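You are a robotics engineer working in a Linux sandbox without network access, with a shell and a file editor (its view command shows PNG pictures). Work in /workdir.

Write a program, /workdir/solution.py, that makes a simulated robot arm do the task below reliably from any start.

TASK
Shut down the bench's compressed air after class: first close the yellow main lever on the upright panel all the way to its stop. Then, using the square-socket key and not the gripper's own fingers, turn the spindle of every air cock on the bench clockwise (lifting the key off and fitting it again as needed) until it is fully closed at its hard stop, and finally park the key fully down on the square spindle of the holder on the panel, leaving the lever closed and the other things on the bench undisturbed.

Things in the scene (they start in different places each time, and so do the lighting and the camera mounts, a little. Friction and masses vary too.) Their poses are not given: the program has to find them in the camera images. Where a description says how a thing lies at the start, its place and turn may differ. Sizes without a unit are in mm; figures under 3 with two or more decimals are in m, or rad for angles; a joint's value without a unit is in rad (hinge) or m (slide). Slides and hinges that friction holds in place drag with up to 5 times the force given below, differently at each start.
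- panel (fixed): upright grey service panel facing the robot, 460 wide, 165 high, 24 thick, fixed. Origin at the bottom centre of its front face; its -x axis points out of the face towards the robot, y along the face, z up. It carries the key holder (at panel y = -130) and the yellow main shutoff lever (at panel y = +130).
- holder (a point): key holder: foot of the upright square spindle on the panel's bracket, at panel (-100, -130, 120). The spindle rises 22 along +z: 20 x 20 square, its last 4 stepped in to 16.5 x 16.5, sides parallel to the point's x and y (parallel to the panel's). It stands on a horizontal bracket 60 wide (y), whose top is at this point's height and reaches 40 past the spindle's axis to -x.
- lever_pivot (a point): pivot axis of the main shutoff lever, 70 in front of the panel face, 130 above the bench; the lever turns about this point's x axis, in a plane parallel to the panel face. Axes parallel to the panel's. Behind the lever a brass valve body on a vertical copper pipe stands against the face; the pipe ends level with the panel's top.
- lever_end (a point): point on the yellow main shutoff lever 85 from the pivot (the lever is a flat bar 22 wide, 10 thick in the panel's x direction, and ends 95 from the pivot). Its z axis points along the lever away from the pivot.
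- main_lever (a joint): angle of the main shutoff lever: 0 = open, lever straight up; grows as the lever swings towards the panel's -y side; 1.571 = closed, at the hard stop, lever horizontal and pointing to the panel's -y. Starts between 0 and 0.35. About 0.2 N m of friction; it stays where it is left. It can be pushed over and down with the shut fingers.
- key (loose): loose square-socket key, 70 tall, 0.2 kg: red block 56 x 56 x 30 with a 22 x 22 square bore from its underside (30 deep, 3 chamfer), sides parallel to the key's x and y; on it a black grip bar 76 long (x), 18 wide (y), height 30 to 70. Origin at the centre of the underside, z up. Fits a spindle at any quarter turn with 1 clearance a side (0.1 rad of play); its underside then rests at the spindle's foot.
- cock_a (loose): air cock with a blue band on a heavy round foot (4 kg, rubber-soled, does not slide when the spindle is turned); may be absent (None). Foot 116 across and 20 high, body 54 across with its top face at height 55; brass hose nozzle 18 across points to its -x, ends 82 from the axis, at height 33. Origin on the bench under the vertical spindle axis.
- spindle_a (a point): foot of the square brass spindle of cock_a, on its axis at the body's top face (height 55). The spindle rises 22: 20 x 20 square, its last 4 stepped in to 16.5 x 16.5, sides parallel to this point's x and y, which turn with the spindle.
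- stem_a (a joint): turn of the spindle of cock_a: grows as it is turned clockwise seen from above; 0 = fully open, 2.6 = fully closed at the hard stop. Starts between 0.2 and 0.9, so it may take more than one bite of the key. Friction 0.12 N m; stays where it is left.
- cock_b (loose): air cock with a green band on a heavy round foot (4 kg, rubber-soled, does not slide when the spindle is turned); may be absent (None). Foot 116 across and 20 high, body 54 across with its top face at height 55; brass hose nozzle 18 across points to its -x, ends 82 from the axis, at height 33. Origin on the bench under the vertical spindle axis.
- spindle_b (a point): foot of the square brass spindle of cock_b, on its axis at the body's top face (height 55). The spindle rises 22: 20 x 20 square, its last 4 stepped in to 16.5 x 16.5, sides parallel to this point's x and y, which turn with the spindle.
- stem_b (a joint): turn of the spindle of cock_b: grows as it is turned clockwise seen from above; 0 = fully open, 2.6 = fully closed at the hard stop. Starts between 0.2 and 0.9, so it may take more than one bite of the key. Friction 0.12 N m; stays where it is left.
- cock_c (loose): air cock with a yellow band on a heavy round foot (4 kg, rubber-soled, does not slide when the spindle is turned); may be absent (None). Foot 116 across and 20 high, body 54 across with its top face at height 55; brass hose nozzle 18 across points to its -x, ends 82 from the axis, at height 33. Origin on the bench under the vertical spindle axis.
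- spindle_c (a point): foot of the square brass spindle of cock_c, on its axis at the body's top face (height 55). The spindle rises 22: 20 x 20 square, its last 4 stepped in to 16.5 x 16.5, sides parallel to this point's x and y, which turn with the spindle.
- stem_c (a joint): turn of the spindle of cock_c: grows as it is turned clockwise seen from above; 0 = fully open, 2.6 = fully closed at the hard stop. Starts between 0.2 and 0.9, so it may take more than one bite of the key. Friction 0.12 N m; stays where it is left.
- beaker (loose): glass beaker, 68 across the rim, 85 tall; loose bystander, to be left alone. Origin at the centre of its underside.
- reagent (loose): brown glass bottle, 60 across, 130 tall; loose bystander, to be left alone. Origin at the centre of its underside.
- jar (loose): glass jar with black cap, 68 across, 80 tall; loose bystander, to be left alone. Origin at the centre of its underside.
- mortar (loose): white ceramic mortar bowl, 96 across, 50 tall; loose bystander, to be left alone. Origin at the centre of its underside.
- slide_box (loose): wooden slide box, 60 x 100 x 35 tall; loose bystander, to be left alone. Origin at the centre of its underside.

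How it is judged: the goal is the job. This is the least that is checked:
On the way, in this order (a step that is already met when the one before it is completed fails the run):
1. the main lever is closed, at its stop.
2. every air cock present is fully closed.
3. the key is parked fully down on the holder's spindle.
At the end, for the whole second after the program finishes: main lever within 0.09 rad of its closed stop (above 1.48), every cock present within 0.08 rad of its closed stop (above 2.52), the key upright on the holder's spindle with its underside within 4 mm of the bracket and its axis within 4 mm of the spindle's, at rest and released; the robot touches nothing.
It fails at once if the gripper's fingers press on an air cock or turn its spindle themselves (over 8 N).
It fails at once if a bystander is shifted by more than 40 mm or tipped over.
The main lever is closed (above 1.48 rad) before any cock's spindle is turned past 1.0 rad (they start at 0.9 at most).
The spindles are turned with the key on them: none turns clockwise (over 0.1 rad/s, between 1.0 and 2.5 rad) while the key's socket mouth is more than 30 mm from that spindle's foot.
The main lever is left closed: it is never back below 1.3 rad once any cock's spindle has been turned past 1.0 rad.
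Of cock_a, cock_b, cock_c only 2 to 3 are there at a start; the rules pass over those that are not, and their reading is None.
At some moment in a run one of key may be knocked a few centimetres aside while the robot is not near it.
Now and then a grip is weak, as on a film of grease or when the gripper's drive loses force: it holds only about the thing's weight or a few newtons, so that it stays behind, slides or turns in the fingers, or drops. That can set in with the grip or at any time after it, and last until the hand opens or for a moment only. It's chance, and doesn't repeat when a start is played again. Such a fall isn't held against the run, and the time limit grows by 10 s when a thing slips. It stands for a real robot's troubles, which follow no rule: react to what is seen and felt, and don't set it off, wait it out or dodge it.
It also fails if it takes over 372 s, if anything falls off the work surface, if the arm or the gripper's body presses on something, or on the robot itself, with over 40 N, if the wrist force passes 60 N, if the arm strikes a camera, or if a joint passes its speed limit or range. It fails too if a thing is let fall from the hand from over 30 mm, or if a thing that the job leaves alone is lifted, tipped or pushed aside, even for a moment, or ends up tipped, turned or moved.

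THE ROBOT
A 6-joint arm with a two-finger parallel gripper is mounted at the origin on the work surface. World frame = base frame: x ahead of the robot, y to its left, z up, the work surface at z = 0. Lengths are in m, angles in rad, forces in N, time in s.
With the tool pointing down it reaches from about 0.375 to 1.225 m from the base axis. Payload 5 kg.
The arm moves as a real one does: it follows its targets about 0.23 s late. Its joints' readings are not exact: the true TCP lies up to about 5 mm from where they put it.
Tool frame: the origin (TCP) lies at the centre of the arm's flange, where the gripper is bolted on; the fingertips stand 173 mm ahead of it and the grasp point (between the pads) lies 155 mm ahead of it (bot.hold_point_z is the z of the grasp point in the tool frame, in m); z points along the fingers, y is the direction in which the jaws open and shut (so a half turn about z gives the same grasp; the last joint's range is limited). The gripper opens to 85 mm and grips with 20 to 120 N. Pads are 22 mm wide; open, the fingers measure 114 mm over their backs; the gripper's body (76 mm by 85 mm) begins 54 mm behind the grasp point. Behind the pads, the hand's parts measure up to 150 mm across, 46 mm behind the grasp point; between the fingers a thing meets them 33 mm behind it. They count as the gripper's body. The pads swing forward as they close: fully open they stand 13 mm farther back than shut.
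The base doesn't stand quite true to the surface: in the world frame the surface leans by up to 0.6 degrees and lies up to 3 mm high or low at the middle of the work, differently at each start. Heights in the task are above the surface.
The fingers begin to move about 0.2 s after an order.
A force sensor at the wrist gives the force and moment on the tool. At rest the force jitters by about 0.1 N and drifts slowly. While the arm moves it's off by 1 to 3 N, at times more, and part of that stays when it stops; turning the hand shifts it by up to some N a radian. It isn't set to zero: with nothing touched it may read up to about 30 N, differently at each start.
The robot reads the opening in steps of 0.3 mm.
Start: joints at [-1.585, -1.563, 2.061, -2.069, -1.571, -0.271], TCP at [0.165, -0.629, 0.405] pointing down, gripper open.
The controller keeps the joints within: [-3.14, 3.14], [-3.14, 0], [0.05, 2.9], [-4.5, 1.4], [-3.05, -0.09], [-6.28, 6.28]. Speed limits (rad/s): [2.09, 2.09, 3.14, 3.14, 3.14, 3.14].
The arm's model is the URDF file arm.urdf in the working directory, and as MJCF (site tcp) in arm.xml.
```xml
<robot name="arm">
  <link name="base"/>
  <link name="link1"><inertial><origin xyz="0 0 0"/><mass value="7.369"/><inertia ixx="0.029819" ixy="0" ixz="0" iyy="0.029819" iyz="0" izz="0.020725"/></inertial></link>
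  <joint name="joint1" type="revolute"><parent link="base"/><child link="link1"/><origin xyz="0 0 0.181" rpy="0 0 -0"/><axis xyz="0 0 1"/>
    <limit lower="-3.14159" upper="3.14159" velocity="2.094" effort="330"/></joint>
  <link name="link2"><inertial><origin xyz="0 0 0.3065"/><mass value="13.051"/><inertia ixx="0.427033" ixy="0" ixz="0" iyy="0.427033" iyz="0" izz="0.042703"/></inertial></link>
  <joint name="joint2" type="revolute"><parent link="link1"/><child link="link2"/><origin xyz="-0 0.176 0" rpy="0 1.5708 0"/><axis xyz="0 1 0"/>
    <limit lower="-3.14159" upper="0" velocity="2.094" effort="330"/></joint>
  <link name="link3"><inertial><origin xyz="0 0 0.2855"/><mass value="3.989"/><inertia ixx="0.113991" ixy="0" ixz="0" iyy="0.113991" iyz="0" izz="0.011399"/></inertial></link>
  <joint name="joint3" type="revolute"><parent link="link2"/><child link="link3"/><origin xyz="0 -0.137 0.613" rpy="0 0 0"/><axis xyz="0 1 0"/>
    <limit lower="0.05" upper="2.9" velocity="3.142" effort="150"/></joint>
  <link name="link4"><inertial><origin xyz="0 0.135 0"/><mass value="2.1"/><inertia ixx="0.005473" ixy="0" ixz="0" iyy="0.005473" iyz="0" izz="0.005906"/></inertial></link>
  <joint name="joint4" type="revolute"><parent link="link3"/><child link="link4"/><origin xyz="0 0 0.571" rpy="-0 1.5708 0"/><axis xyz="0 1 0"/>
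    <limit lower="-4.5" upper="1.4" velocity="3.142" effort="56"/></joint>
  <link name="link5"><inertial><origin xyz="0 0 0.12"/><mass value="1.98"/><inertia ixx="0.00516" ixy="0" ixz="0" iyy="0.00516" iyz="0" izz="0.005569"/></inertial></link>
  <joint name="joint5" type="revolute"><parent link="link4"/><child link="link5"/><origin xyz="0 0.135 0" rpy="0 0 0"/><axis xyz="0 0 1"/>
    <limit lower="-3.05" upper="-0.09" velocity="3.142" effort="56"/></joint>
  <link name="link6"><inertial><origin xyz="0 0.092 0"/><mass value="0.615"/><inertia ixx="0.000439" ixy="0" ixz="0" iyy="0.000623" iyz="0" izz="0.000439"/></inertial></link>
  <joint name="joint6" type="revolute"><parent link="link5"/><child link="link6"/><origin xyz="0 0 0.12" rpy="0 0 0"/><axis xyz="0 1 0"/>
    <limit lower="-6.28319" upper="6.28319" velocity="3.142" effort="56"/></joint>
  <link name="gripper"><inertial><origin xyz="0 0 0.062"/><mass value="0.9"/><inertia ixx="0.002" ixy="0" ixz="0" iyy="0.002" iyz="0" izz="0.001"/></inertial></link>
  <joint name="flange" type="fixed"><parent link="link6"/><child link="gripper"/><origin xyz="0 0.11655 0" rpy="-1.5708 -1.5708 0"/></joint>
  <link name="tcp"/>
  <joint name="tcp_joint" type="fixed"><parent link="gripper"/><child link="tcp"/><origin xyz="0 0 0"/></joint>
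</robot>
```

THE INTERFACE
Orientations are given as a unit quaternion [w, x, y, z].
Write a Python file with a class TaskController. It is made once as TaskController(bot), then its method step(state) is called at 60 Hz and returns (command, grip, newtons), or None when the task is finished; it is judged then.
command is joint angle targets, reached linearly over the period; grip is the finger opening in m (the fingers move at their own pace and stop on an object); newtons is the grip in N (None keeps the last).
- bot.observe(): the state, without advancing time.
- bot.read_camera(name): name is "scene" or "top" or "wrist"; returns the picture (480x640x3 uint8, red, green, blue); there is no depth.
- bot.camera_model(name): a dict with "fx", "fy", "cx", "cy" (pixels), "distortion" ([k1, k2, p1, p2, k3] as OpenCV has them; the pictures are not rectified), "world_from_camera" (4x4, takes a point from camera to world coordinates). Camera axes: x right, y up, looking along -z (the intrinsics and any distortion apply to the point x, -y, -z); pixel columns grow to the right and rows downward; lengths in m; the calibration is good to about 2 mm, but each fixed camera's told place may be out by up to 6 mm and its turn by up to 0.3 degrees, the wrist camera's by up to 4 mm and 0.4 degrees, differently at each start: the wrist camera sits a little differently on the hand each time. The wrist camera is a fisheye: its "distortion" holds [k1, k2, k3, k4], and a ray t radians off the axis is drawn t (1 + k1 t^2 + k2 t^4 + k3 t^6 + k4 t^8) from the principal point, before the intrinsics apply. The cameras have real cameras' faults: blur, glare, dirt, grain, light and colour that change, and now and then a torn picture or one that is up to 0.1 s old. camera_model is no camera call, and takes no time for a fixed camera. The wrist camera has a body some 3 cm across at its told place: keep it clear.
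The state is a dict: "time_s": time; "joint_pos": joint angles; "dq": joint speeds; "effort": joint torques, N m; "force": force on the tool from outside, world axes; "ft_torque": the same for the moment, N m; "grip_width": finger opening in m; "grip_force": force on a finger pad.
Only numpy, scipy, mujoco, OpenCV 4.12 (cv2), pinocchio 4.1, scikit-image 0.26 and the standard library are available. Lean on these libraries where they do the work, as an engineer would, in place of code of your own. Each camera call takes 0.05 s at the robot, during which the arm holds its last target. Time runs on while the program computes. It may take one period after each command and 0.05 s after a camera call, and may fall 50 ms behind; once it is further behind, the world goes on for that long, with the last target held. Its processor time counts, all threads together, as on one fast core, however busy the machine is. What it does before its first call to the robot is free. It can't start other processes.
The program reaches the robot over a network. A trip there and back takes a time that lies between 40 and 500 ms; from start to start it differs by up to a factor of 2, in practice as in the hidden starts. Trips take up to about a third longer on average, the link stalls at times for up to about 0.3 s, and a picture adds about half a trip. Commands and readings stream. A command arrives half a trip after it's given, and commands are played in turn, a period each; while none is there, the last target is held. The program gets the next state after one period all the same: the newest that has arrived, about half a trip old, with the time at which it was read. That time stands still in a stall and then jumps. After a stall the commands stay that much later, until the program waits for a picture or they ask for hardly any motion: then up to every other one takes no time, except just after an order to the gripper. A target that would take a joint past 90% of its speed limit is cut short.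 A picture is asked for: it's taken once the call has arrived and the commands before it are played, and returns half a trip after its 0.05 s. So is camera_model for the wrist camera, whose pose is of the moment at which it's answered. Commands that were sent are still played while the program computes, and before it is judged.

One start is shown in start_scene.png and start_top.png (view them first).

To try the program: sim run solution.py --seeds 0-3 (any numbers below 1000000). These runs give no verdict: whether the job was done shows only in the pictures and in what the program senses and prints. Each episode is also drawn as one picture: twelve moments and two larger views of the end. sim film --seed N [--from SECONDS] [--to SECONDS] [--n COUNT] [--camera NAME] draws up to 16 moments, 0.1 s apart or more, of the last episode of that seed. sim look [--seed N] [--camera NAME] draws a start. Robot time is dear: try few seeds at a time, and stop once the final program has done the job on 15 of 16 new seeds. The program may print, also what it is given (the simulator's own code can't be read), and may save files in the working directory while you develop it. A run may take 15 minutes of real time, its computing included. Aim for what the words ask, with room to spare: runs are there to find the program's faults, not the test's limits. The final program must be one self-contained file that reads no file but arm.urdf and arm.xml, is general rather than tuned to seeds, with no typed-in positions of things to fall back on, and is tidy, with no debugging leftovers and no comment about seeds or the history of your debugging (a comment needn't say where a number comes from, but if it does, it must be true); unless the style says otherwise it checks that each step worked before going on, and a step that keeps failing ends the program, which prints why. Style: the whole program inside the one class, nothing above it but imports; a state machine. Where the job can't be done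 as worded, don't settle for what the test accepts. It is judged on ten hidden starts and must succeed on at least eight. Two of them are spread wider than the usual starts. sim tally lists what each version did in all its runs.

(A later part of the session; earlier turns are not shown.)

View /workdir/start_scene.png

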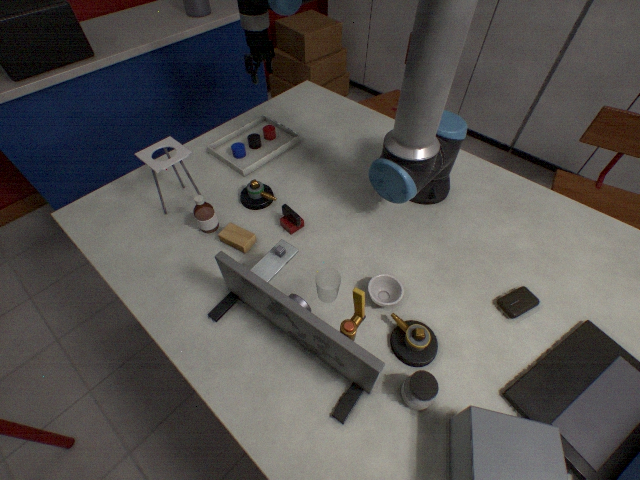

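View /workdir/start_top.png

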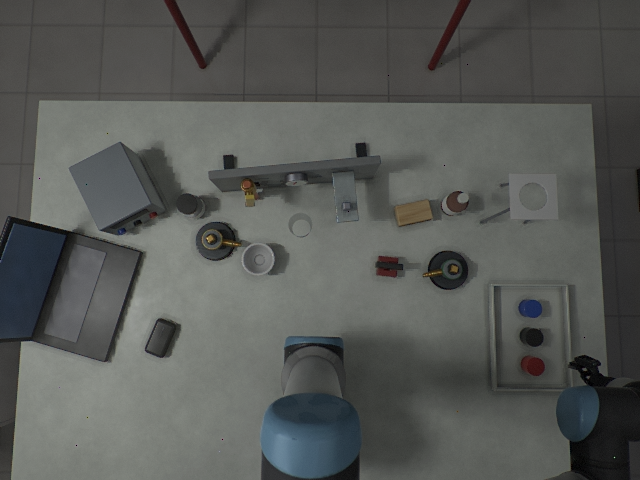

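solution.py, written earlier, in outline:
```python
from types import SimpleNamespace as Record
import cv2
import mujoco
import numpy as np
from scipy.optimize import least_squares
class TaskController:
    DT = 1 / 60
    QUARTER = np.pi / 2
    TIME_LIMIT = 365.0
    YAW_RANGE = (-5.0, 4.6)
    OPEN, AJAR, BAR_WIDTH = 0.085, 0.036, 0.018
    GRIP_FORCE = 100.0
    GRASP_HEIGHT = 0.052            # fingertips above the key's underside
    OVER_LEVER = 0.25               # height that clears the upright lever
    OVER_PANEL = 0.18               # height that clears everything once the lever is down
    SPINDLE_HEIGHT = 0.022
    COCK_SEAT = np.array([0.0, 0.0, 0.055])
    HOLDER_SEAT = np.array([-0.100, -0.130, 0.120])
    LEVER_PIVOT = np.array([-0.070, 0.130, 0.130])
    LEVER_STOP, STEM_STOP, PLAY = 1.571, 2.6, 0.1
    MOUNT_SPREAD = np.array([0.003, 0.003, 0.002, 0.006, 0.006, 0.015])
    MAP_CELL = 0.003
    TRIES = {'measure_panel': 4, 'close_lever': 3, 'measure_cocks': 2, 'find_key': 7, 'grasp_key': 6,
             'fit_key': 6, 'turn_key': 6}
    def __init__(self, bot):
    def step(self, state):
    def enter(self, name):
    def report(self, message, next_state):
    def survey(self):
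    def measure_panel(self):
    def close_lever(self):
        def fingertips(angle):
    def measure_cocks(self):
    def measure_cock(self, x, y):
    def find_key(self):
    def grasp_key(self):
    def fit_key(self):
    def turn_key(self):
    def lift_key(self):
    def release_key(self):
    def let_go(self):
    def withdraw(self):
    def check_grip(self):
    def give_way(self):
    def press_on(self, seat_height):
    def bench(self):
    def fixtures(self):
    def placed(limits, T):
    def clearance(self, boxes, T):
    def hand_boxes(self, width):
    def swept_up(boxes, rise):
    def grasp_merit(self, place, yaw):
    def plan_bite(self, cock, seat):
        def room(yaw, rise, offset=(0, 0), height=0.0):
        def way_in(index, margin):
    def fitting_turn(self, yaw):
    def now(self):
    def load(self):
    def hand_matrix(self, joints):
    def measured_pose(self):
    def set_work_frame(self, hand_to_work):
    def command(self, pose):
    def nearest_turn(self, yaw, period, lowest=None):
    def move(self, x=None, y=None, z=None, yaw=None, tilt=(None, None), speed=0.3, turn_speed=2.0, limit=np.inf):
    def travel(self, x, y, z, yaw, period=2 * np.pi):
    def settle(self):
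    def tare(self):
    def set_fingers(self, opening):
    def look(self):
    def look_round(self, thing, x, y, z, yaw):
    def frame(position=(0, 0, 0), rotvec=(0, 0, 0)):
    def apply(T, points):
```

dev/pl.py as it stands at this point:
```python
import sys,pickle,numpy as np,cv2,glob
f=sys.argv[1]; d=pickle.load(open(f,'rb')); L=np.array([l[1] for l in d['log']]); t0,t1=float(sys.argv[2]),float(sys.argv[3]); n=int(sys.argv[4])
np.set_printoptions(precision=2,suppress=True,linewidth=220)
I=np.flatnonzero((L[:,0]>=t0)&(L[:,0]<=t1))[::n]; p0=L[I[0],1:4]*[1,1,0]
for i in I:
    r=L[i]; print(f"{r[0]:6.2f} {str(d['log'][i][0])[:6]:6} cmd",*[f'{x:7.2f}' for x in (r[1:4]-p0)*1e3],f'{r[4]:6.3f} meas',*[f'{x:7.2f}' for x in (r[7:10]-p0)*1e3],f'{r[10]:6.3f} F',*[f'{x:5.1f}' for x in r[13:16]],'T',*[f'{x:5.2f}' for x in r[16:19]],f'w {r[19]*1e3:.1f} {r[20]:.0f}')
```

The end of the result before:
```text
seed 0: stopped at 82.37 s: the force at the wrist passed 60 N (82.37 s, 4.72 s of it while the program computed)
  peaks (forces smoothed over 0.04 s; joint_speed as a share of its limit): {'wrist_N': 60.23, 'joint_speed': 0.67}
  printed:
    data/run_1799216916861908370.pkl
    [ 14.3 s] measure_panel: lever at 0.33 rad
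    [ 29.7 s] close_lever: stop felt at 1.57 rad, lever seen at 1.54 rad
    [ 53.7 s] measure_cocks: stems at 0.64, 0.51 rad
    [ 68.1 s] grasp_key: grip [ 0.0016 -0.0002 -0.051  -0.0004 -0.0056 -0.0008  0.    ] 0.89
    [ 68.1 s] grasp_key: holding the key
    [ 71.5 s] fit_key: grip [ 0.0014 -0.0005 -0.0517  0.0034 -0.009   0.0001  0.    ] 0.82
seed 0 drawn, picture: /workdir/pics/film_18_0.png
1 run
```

```bash
cd /workdir; cat > dev/run.py <<'E'
import pickle, time, traceback, numpy as np
_ns={}; exec(compile(open('solution.py').read(),'solution.py','exec'),_ns); Base=_ns['TaskController']
np.set_printoptions(precision=4,suppress=True,linewidth=200)
class TaskController(Base):
    def __init__(s,bot):
        s.name=f'data/run_{time.time_ns()//1000%10**10}.pkl'; s.f=open(s.name,'wb',buffering=0); print(s.name); s.pend=[]; super().__init__(bot)
    def put(s,*a): s.f.write(pickle.dumps(a))
    def make_view(s,p,l):
        v=Base.make_view(p,l); s.pend.append((s.state,s.now,p.astype('uint8'),v)); return v
    def enter(s,name):
        if getattr(s,'panel',None): s.put('geo',dict(told=s.told_mount,mount=s.mount_error,panel=s.panel.pose,cocks=[c.pose for c in s.cocks],holder=getattr(s,'holder',None) and s.holder.pose,key=s.key and s.key.pose))
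        super().enter(name)
    def step(s,st):
        try: r=super().step(st)
        except Exception: print(traceback.format_exc()); r=None
        for a,t,p,v in s.pend: s.put('pic',a,t,p,s.hand_matrix(st['joint_pos']),st['grip_width'],s.hand_to_work if s.holding else None,v.lens)
        s.pend=[]
        s.put('log',s.state,np.r_[st['time_s'],s.pose,s.measured_pose(),s.load,st['grip_width'],st['grip_force']].tolist())
        if r is None: print('mount',s.mount_error,'panel',s.panel and s.panel.pose)
        return r
E
cat > dev/rd.py <<'E'
import pickle,numpy as np
def rd(f):
    d=dict(log=[],pic=[],geo=[]); h=open(f,'rb')
    while True:
        try: a=pickle.load(h)
        except Exception: return d
        d[a[0]].append(a[1:])
E
sed -i "s/^f=sys.argv\[1\]; d=pickle.load(open(f,'rb'))/from rd import rd\nd=rd(sys.argv[1])/" dev/pl.py; sim run dev/run.py --seeds 0; f=$(ls -t data/run_*|head -1); python dev/pl.py $f 17 26 10;  python dev/pl.py $f 73 90 6
```

```text
seed 0: ran (49.66 s, 2.86 s of it while the program computed)
  peaks (forces smoothed over 0.04 s; joint_speed as a share of its limit): {'wrist_N': 28.35, 'joint_speed': 0.61}
  printed:
    data/run_7036521978.pkl
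    [ 13.8 s] measure_panel: lever at 0.34 rad
    [ 30.4 s] close_lever: stop felt at 1.62 rad, lever seen at 1.56 rad
    [ 47.9 s] measure_cocks: fewer than two air cocks found
    mount [-0.0018  0.0007 -0.001   0.0004  0.004   0.0327] panel [ 0.6916 -0.1185  0.0066  0.0623  0.0024  0.0048  1.5638]
seed 0 drawn, picture: /workdir/pics/film_19_0.png
1 run
 17.01 close_ cmd    0.00    0.00  243.46  1.633 meas   -0.02    0.02  249.97  1.633 F   0.0  -0.0  -0.0 T  0.00  0.00  0.00 w 0.0 0
 17.17 close_ cmd    0.00    0.00  234.46  1.633 meas    0.03    0.01  249.35  1.633 F   0.1   0.1   0.3 T  0.00 -0.00 -0.00 w 0.0 0
 17.34 close_ cmd    0.00    0.00  224.70  1.633 meas    0.08   -0.03  245.36  1.633 F   0.0  -0.2   0.0 T -0.00 -0.00 -0.00 w 0.0 0
 17.50 close_ cmd    0.00    0.00  216.72  1.633 meas    0.04    0.01  238.38  1.633 F   0.1  -0.1  -0.3 T -0.01 -0.00 -0.00 w 0.0 0
 17.67 close_ cmd    0.00    0.00  213.03  1.633 meas    0.06   -0.01  229.38  1.633 F  -0.0   0.4  -0.4 T -0.00 -0.00  0.00 w 0.0 0
 17.83 close_ cmd    0.28   -4.54  213.08  1.633 meas    0.00    0.00  220.90  1.633 F   0.0   0.1  -0.0 T  0.01  0.00  0.00 w 0.0 0
 18.01 close_ cmd    0.60   -9.58  212.86  1.633 meas   -0.03   -0.32  215.32  1.633 F   0.0   0.4  -0.1 T  0.02 -0.00 -0.00 w 0.0 0
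 18.17 close_ cmd    0.91  -14.59  212.30  1.633 meas    0.14   -2.89  213.63  1.633 F   0.1   0.2  -0.2 T  0.02 -0.01 -0.00 w 0.0 0
 18.33 close_ cmd    1.21  -19.55  211.41  1.633 meas    0.46   -7.26  213.08  1.633 F   0.2  -0.2   0.0 T  0.00 -0.01  0.00 w 0.0 0
 18.49 close_ cmd    1.51  -24.44  210.19  1.633 meas    0.77  -11.88  212.61  1.633 F   0.2   0.1   0.1 T  0.00 -0.01  0.00 w 0.0 0
 18.68 close_ cmd    1.81  -29.25  208.64  1.633 meas    1.11  -17.29  211.79  1.633 F  -0.0   0.3  -0.1 T  0.01 -0.01 -0.00 w 0.0 0
 18.83 close_ cmd    2.09  -33.93  206.78  1.633 meas    1.36  -21.85  210.74  1.633 F  -0.5   3.1   0.9 T  0.71  0.14 -0.02 w -0.0 2
 19.00 close_ cmd    2.36  -38.49  204.61  1.633 meas    1.62  -26.68  209.33  1.633 F  -1.0   2.5   1.0 T  0.76  0.31 -0.02 w -0.0 2
 19.17 close_ cmd    2.63  -42.89  202.14  1.633 meas    1.88  -31.39  207.61  1.633 F  -1.7   2.5   1.6 T  0.71  0.48 -0.03 w -0.0 2
 19.33 close_ cmd    2.88  -47.11  199.38  1.633 meas    2.15  -36.05  205.61  1.633 F  -2.6   2.2   1.6 T  0.62  0.66 -0.04 w -0.0 2
 19.50 close_ cmd    3.11  -51.15  196.35  1.633 meas    2.42  -40.60  203.30  1.633 F  -2.7   2.1   2.2 T  0.53  0.78 -0.04 w -0.0 2
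 19.68 close_ cmd    3.34  -54.97  193.05  1.633 meas    2.69  -45.09  200.58  1.633 F  -2.7   2.1   2.6 T  0.46  0.80 -0.04 w 0.0 2
 19.84 close_ cmd    3.54  -58.56  189.51  1.633 meas    2.94  -49.22  197.67  1.633 F  -2.8   1.3   2.8 T  0.36  0.80 -0.04 w 0.0 2
 20.01 close_ cmd    3.73  -61.92  185.73  1.633 meas    3.24  -53.17  194.57  1.633 F  -2.5   1.1   3.2 T  0.29  0.74 -0.03 w 0.0 2
 20.17 close_ cmd    3.91  -65.01  181.74  1.633 meas    3.47  -56.71  191.35  1.633 F  -2.2   0.5   3.6 T  0.17  0.72 -0.03 w -0.0 2
 20.33 close_ cmd    4.06  -67.83  177.55  1.633 meas    3.68  -60.21  187.71  1.633 F  -2.1   0.2   3.8 T  0.03  0.68 -0.02 w -0.0 2
 20.50 close_ cmd    4.20  -70.35  173.20  1.633 meas    3.93  -63.50  183.89  1.633 F  -2.0  -0.2   3.9 T -0.09  0.61 -0.02 w -0.0 2
 20.67 close_ cmd    4.30  -72.26  169.41  1.633 meas    4.13  -66.49  179.84  1.633 F  -1.5  -0.7   3.7 T -0.22  0.55 -0.02 w -0.0 2
 20.83 close_ cmd    4.37  -73.59  166.39  1.633 meas    4.26  -69.20  175.59  1.633 F  -1.7  -1.2   4.2 T -0.34  0.49 -0.02 w -0.0 2
 21.01 close_ cmd    4.42  -74.53  164.01  1.633 meas    4.44  -71.48  171.50  1.633 F  -1.4  -1.5   3.9 T -0.45  0.41 -0.01 w -0.0 2
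 21.18 close_ cmd    4.45  -75.21  162.14  1.633 meas    4.55  -73.10  168.18  1.633 F  -1.1  -1.8   4.2 T -0.58  0.38 -0.01 w -0.0 2
 21.34 close_ cmd    4.47  -75.70  160.68  1.633 meas    4.60  -74.24  165.50  1.633 F  -1.1  -1.7   4.0 T -0.62  0.34 -0.01 w -0.0 2
 21.51 close_ cmd    4.49  -76.06  159.53  1.633 meas    4.67  -75.10  163.41  1.633 F  -1.1  -1.9   3.8 T -0.68  0.31 -0.01 w -0.0 2
 21.68 close_ cmd    4.50  -76.32  158.64  1.633 meas    4.69  -75.70  161.73  1.633 F  -0.8  -2.1   3.5 T -0.73  0.28 -0.01 w -0.0 2
 21.83 close_ cmd    4.51  -76.52  157.95  1.633 meas    4.71  -76.12  160.49  1.633 F  -0.5  -2.1   3.8 T -0.75  0.26 -0.01 w -0.0 2
 22.00 close_ cmd    4.52  -76.68  157.41  1.633 meas    4.73  -76.45  159.49  1.633 F  -0.8  -2.3   4.0 T -0.77  0.24 -0.01 w -0.0 2
 22.17 close_ cmd    4.53  -76.79  156.97  1.633 meas    4.76  -76.66  158.67  1.633 F  -0.7  -2.5   3.8 T -0.80  0.23 -0.01 w -0.0 2
 22.33 close_ cmd    4.53  -76.91  156.55  1.633 meas    4.76  -76.89  158.02  1.633 F  -0.6  -2.4   3.7 T -0.81  0.22 -0.01 w -0.0 2
 22.50 close_ cmd    4.54  -77.02  156.12  1.633 meas    4.76  -77.01  157.52  1.633 F  -0.5  -2.4   3.7 T -0.80  0.20 -0.01 w -0.0 2
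 22.68 close_ cmd    4.54  -77.13  155.69  1.633 meas    4.76  -77.15  157.04  1.633 F  -0.6  -2.8   3.6 T -0.83  0.20 -0.01 w -0.0 2
 22.84 close_ cmd    4.54  -77.23  155.26  1.633 meas    4.80  -77.29  156.65  1.633 F  -0.4  -2.5   3.5 T -0.83  0.19 -0.01 w -0.0 2
 23.00 close_ cmd    4.55  -77.34  154.83  1.633 meas    4.79  -77.34  156.21  1.633 F  -0.5  -2.6   3.6 T -0.83  0.18 -0.01 w -0.0 2
 23.17 close_ cmd    4.55  -77.44  154.40  1.633 meas    4.80  -77.49  155.81  1.633 F  -0.5  -2.8   3.7 T -0.86  0.18 -0.01 w -0.0 2
 23.34 close_ cmd    4.56  -77.54  153.97  1.633 meas    4.84  -77.62  155.37  1.633 F  -0.5  -2.7   3.6 T -0.86  0.17 -0.00 w -0.0 2
 23.50 close_ cmd    4.56  -77.63  153.54  1.633 meas    4.82  -77.70  154.94  1.633 F  -0.4  -2.7   3.6 T -0.85  0.17 -0.01 w -0.0 2
 23.67 close_ cmd    4.56  -77.73  153.11  1.633 meas    4.81  -77.79  154.48  1.633 F  -0.5  -2.9   3.5 T -0.87  0.16 -0.00 w -0.0 2
 23.82 close_ cmd    4.57  -77.82  152.67  1.633 meas    4.84  -77.92  154.11  1.633 F  -0.4  -3.0   3.7 T -0.89  0.15 -0.00 w -0.0 2
 24.01 close_ cmd    4.57  -77.90  152.24  1.633 meas    4.83  -77.99  153.64  1.633 F  -0.4  -3.0   3.5 T -0.88  0.14 -0.00 w -0.0 2
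 24.06 close_ cmd    4.58  -77.99  151.81  1.633 meas    4.82  -78.04  153.48  1.633 F  -0.4  -3.0   3.2 T -0.89  0.13  0.00 w -0.0 2
 24.33 close_ cmd    4.58  -78.07  151.37  1.633 meas    4.86  -78.14  152.87  1.633 F  -0.2  -3.1   3.4 T -0.89  0.12 -0.00 w -0.0 2
 24.51 close_ cmd    4.58  -78.16  150.94  1.633 meas    4.85  -78.19  152.70  1.633 F  -0.2  -3.2   3.5 T -0.89  0.12 -0.00 w -0.0 2
 24.67 close_ cmd    4.58  -78.23  150.50  1.633 meas    4.85  -78.31  152.19  1.633 F  -0.4  -2.9   3.5 T -0.89  0.13 -0.00 w -0.0 2
 24.83 close_ cmd    4.59  -78.31  150.07  1.633 meas    4.87  -78.40  151.58  1.633 F  -0.5  -2.9   3.5 T -0.91  0.10 -0.00 w -0.0 2
 25.00 close_ cmd    4.59  -78.38  149.63  1.633 meas    4.86  -78.50  151.08  1.633 F  -0.4  -3.0   3.5 T -0.92  0.10 -0.01 w -0.0 2
 25.18 close_ cmd    4.59  -78.45  149.19  1.633 meas    4.86  -78.59  150.60  1.633 F  -0.3  -3.2   3.4 T -0.93  0.09 -0.00 w -0.0 2
 25.34 close_ cmd    4.59  -78.52  148.76  1.633 meas    4.88  -78.68  150.21  1.633 F  -0.2  -3.1   3.5 T -0.94  0.08 -0.01 w -0.0 2
 25.50 close_ cmd    4.60  -78.59  148.32  1.633 meas    4.87  -78.76  149.75  1.633 F  -0.0  -3.0   3.4 T -0.96  0.07 -0.00 w -0.0 2
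 25.68 close_ cmd    4.60  -78.65  147.88  1.633 meas    4.87  -78.79  149.28  1.633 F  -0.1  -3.3   3.5 T -0.97  0.07 -0.01 w -0.0 2
 25.84 close_ cmd    4.60  -78.71  147.44  1.633 meas    4.89  -78.90  148.87  1.633 F  -0.2  -3.0   3.7 T -0.92  0.05 -0.00 w -0.0 2
 26.00 close_ cmd    4.60  -78.77  147.01  1.633 meas    4.90  -78.94  148.47  1.633 F  -0.0  -3.0   3.7 T -0.91  0.03 -0.00 w -0.0 2
Traceback (most recent call last):
  File "/workdir/dev/pl.py", line 5, in <module>
    I=np.flatnonzero((L[:,0]>=t0)&(L[:,0]<=t1))[::n]; p0=L[I[0],1:4]*[1,1,0]
                                                           ~^^^
IndexError: index 0 is out of bounds for axis 0 with size 0
```

```bash
cd /workdir; cat > dev/off.py <<'E'
import sys; sys.path[:0]=['.','dev']
import numpy as np, cv2, time, glob
from rd import rd
from solution import TaskController, Record
np.set_printoptions(precision=4,suppress=True,linewidth=200)
def load(f):
    d=rd(f); lens=[p for p in d['pic'] if len(p[6]['distortion'])==4][0][6]
    class B:
        def observe(s): return dict(joint_pos=np.array([-1.585,-1.5633,2.0612,-2.0688,-1.5708,-0.2711]),force=np.zeros(3),ft_torque=np.zeros(3),time_s=0)
        def camera_model(s,n): return lens
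    V=TaskController(B()); V.views=[]
    for st,t,p,hand,w,held,l in d['pic']:
        v=V.make_view(p,l); v.state,v.t=st,t
        if len(l['distortion'])==4: v.hand,v.width,v.held=hand,w,held
        V.views.append(v)
    V.geo=d['geo'][-1][0] if d['geo'] else None
    if V.geo: V.told_mount=V.geo['told']; V.mount_error=V.geo['mount']
    return V
def draw(V,things,v,r=None,size=(640,480),S=3):
    im=cv2.resize((v.image*170).clip(0,255).astype('uint8')[...,::-1],None,fx=S,fy=S,interpolation=cv2.INTER_CUBIC); P=[]
    for t in things:
      for _,_,px,n in V.outline(t,v):
        for p in px: cv2.circle(im,tuple(((p+.5)*S-.5).round().astype(int)),1 if r else 2,(0,255,0),-1); P.append(p)
    if r: im=cv2.getRectSubPix(im,(int(2*r*S*size[0]/size[1]),2*r*S),tuple(map(float,np.median(P,0)*S)) if P else (960,720))
    im=cv2.resize(im,size,interpolation=cv2.INTER_AREA); cv2.putText(im,f'{v.state} {v.t:.1f}',(5,20),0,.6,(0,255,255),2); return im
def sheet(name,ims,n=3):
    ims=ims+[0*ims[0]]*(-len(ims)%n); cv2.imwrite(name,np.vstack([np.hstack(ims[i:i+n]) for i in range(0,len(ims),n)]))
if __name__=='__main__':
    V=load(sys.argv[1]); g=V.geo; T=[V.thing(V.panel_shape,g['panel'],[0]*7)]+[V.thing(V.cock_shape,c,[0]*7) for c in g['cocks']]
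    if g['key'] is not None: T.append(V.thing(V.key_shape,g['key'],[0]*7))
    t0,t1=map(float,sys.argv[2:4])
    sheet('m1.png',[draw(V,T if v.hand is not None else [],v) for v in V.views if t0<=v.t<=t1][:12])
E
python dev/off.py data/run_7036521978.pkl 0 100; python dev/pl.py data/run_7036521978.pkl 26 28.5 4
```

View /workdir/m1.png

```text
 26.00 close_ cmd    0.00    0.00  147.01  1.633 meas    0.30   -0.17  148.47  1.633 F  -0.0  -3.0   3.7 T -0.91  0.03 -0.00 w -0.0 2
 26.07 close_ cmd    0.00   -0.02  146.83  1.633 meas    0.29   -0.22  148.26  1.633 F  -0.0  -3.2   3.8 T -0.93  0.04 -0.01 w -0.0 2
 26.14 close_ cmd    0.00   -0.04  146.65  1.633 meas    0.28   -0.23  148.05  1.633 F   0.0  -3.3   3.7 T -0.96  0.04 -0.00 w -0.0 2
 26.21 close_ cmd    0.00   -0.07  146.48  1.633 meas    0.29   -0.28  147.90  1.633 F  -0.1  -3.4   3.7 T -0.99  0.05 -0.00 w -0.0 2
 26.27 close_ cmd    0.00   -0.09  146.30  1.633 meas    0.31   -0.31  147.78  1.633 F  -0.1  -3.5   3.7 T -1.01  0.06 -0.01 w -0.0 2
 26.34 close_ cmd    0.00   -0.11  146.13  1.633 meas    0.32   -0.32  147.57  1.633 F  -0.2  -3.6   3.7 T -1.02  0.08 -0.01 w -0.0 2
 26.40 close_ cmd    0.00   -0.13  145.95  1.633 meas    0.30   -0.37  147.41  1.633 F  -0.3  -3.8   3.8 T -1.03  0.09 -0.00 w -0.0 2
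 26.48 close_ cmd    0.00   -0.15  145.78  1.633 meas    0.32   -0.37  147.23  1.633 F  -0.4  -3.8   4.0 T -1.03  0.12 -0.00 w -0.0 2
 26.54 close_ cmd    0.00   -0.17  145.60  1.633 meas    0.33   -0.41  147.07  1.633 F  -0.4  -3.6   4.1 T -1.02  0.13 -0.00 w -0.0 2
 26.60 close_ cmd    0.00   -0.19  145.42  1.633 meas    0.33   -0.42  146.91  1.633 F  -0.5  -3.7   4.1 T -1.03  0.14  0.00 w -0.0 2
 26.68 close_ cmd    0.00   -0.21  145.25  1.633 meas    0.33   -0.44  146.70  1.633 F  -0.5  -3.7   4.0 T -1.03  0.14  0.00 w -0.0 2
 26.74 close_ cmd    0.00   -0.22  145.07  1.633 meas    0.36   -0.48  146.58  1.633 F  -1.1  -3.5   5.7 T -0.95  0.32  0.00 w -0.0 4
 26.81 close_ cmd    0.01   -0.24  144.90  1.633 meas    0.40   -0.49  146.50  1.633 F  -2.4  -3.0   8.2 T -0.77  0.70  0.01 w -0.0 5
 26.87 close_ cmd    0.01   -0.26  144.72  1.633 meas    0.43   -0.51  146.44  1.633 F  -3.9  -2.4  10.9 T -0.58  1.12  0.00 w -0.0 6
 26.92 close_ cmd   -0.01    0.14  146.47  1.633 meas    0.47   -0.50  146.40  1.633 F  -5.2  -1.7  13.3 T -0.41  1.51  0.01 w -0.0 7
 26.92 close_ cmd   -0.05    1.10  150.71  1.633 meas    0.47   -0.50  146.40  1.633 F  -5.6  -1.5  14.1 T -0.35  1.64  0.01 w -0.0 7
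 26.92 close_ cmd   -0.10    2.28  155.90  1.633 meas    0.47   -0.50  146.40  1.633 F  -5.7  -1.5  14.3 T -0.34  1.67  0.01 w -0.0 7
 27.13 close_ cmd   -0.14    3.32  160.52  1.633 meas    0.60   -0.58  146.16  1.633 F  -7.1  -0.8  17.0 T -0.15  2.09  0.00 w -0.0 12
 27.19 close_ cmd   -0.17    3.89  163.03  1.633 meas    0.61   -0.57  146.15  1.633 F -10.1   0.6  22.5 T  0.25  2.98 -0.00 w -0.0 12
 27.26 close_ cmd   -0.17    3.92  164.31  1.633 meas    0.66   -0.60  146.15  1.633 F -11.3   1.2  24.5 T  0.41  3.34 -0.01 w -0.0 13
 27.34 close_ cmd   -0.17    3.92  169.05  1.633 meas    0.61   -0.57  146.14  1.633 F -11.5   1.2  24.8 T  0.41  3.43 -0.01 w -0.0 12
 27.40 close_ cmd   -0.17    3.92  176.72  1.633 meas    0.45   -0.40  146.43  1.633 F  -8.6  -0.7  18.1 T -0.12  2.58 -0.00 w -0.0 5
 27.47 close_ cmd   -0.17    3.92  186.55  1.633 meas    0.07    0.18  147.49  1.633 F  -2.3  -0.5   4.6 T -0.14  0.69 -0.00 w -0.0 0
 27.52 close_ cmd   -0.17    3.92  197.75  1.633 meas   -0.13    0.85  149.62  1.633 F  -0.3   0.1   0.9 T -0.03  0.17 -0.00 w 0.0 0
 27.60 close_ cmd   -0.17    3.92  209.53  1.633 meas   -0.10    1.74  153.59  1.633 F  -0.0   0.2   0.2 T -0.00  0.04 -0.00 w 0.0 0
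 27.67 close_ cmd   -0.17    3.92  221.12  1.633 meas   -0.04    2.51  157.06  1.633 F  -0.1   0.2   0.1 T  0.00  0.00 -0.00 w 0.0 0
 27.74 close_ cmd   -0.17    3.92  231.74  1.633 meas   -0.07    3.10  160.28  1.633 F   0.0   0.1  -0.3 T  0.01 -0.01 -0.00 w 0.0 0
 27.79 close_ cmd   -0.17    3.92  240.59  1.633 meas   -0.18    3.39  162.70  1.633 F   0.0   0.3  -0.3 T  0.00 -0.00 -0.00 w 0.0 0
 27.87 close_ cmd   -0.17    3.92  246.89  1.633 meas   -0.21    3.64  167.82  1.633 F  -0.0  -0.1  -0.5 T  0.01 -0.00 -0.00 w 0.0 0
 27.93 close_ cmd   -0.17    3.92  249.87  1.633 meas   -0.21    3.75  173.32  1.633 F   0.2  -0.5  -0.8 T  0.01 -0.00 -0.00 w 0.0 0
 28.01 close_ cmd   -0.44    3.87  250.00  1.636 meas   -0.08    3.79  183.49  1.633 F   0.2  -0.2  -0.9 T  0.00 -0.00 -0.00 w 0.0 0
 28.07 close_ cmd   -2.49    3.46  250.00  1.661 meas   -0.04    3.82  191.83  1.633 F   0.4  -0.1  -0.0 T  0.00 -0.01 -0.00 w 0.0 0
 28.13 close_ cmd   -6.27    2.72  250.00  1.705 meas    0.12    3.80  202.26  1.633 F   0.4   0.4  -0.2 T  0.00 -0.01 -0.00 w 0.0 0
 28.20 close_ cmd  -11.47    1.69  250.00  1.767 meas    0.20    3.76  212.83  1.633 F   0.3   0.3  -0.5 T  0.00 -0.01 -0.00 w 0.0 0
 28.27 close_ cmd  -17.76    0.45  250.00  1.841 meas    0.25    3.73  222.95  1.633 F  -0.4   0.2  -0.3 T -0.00 -0.00  0.00 w 0.0 0
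 28.33 close_ cmd  -24.81   -0.95  250.00  1.925 meas    0.30    3.75  231.88  1.633 F  -0.2   0.4   0.5 T -0.00 -0.01 -0.00 w 0.0 0
 28.39 close_ cmd  -32.32   -2.43  250.00  2.014 meas    0.28    3.78  238.09  1.633 F   0.2   0.2   0.7 T -0.00 -0.01 -0.00 w 0.0 0
 28.42 close_ cmd  -39.94   -3.93  250.00  2.104 meas    0.26    3.75  240.18  1.633 F  -0.5  -0.1   1.2 T -0.00 -0.02 -0.00 w 0.0 0
 28.42 close_ cmd  -47.36   -5.40  250.00  2.192 meas    0.26    3.75  240.18  1.633 F  -0.7  -0.1   1.3 T -0.00 -0.02 -0.01 w 0.0 0
 28.42 close_ cmd  -54.26   -6.76  250.00  2.274 meas    0.26    3.75  240.18  1.633 F  -0.7  -0.1   1.3 T -0.00 -0.02 -0.01 w 0.0 0
 28.42 close_ cmd  -60.30   -7.95  250.00  2.345 meas    0.26    3.75  240.18  1.633 F  -0.7  -0.1   1.4 T -0.00 -0.02 -0.01 w 0.0 0
```

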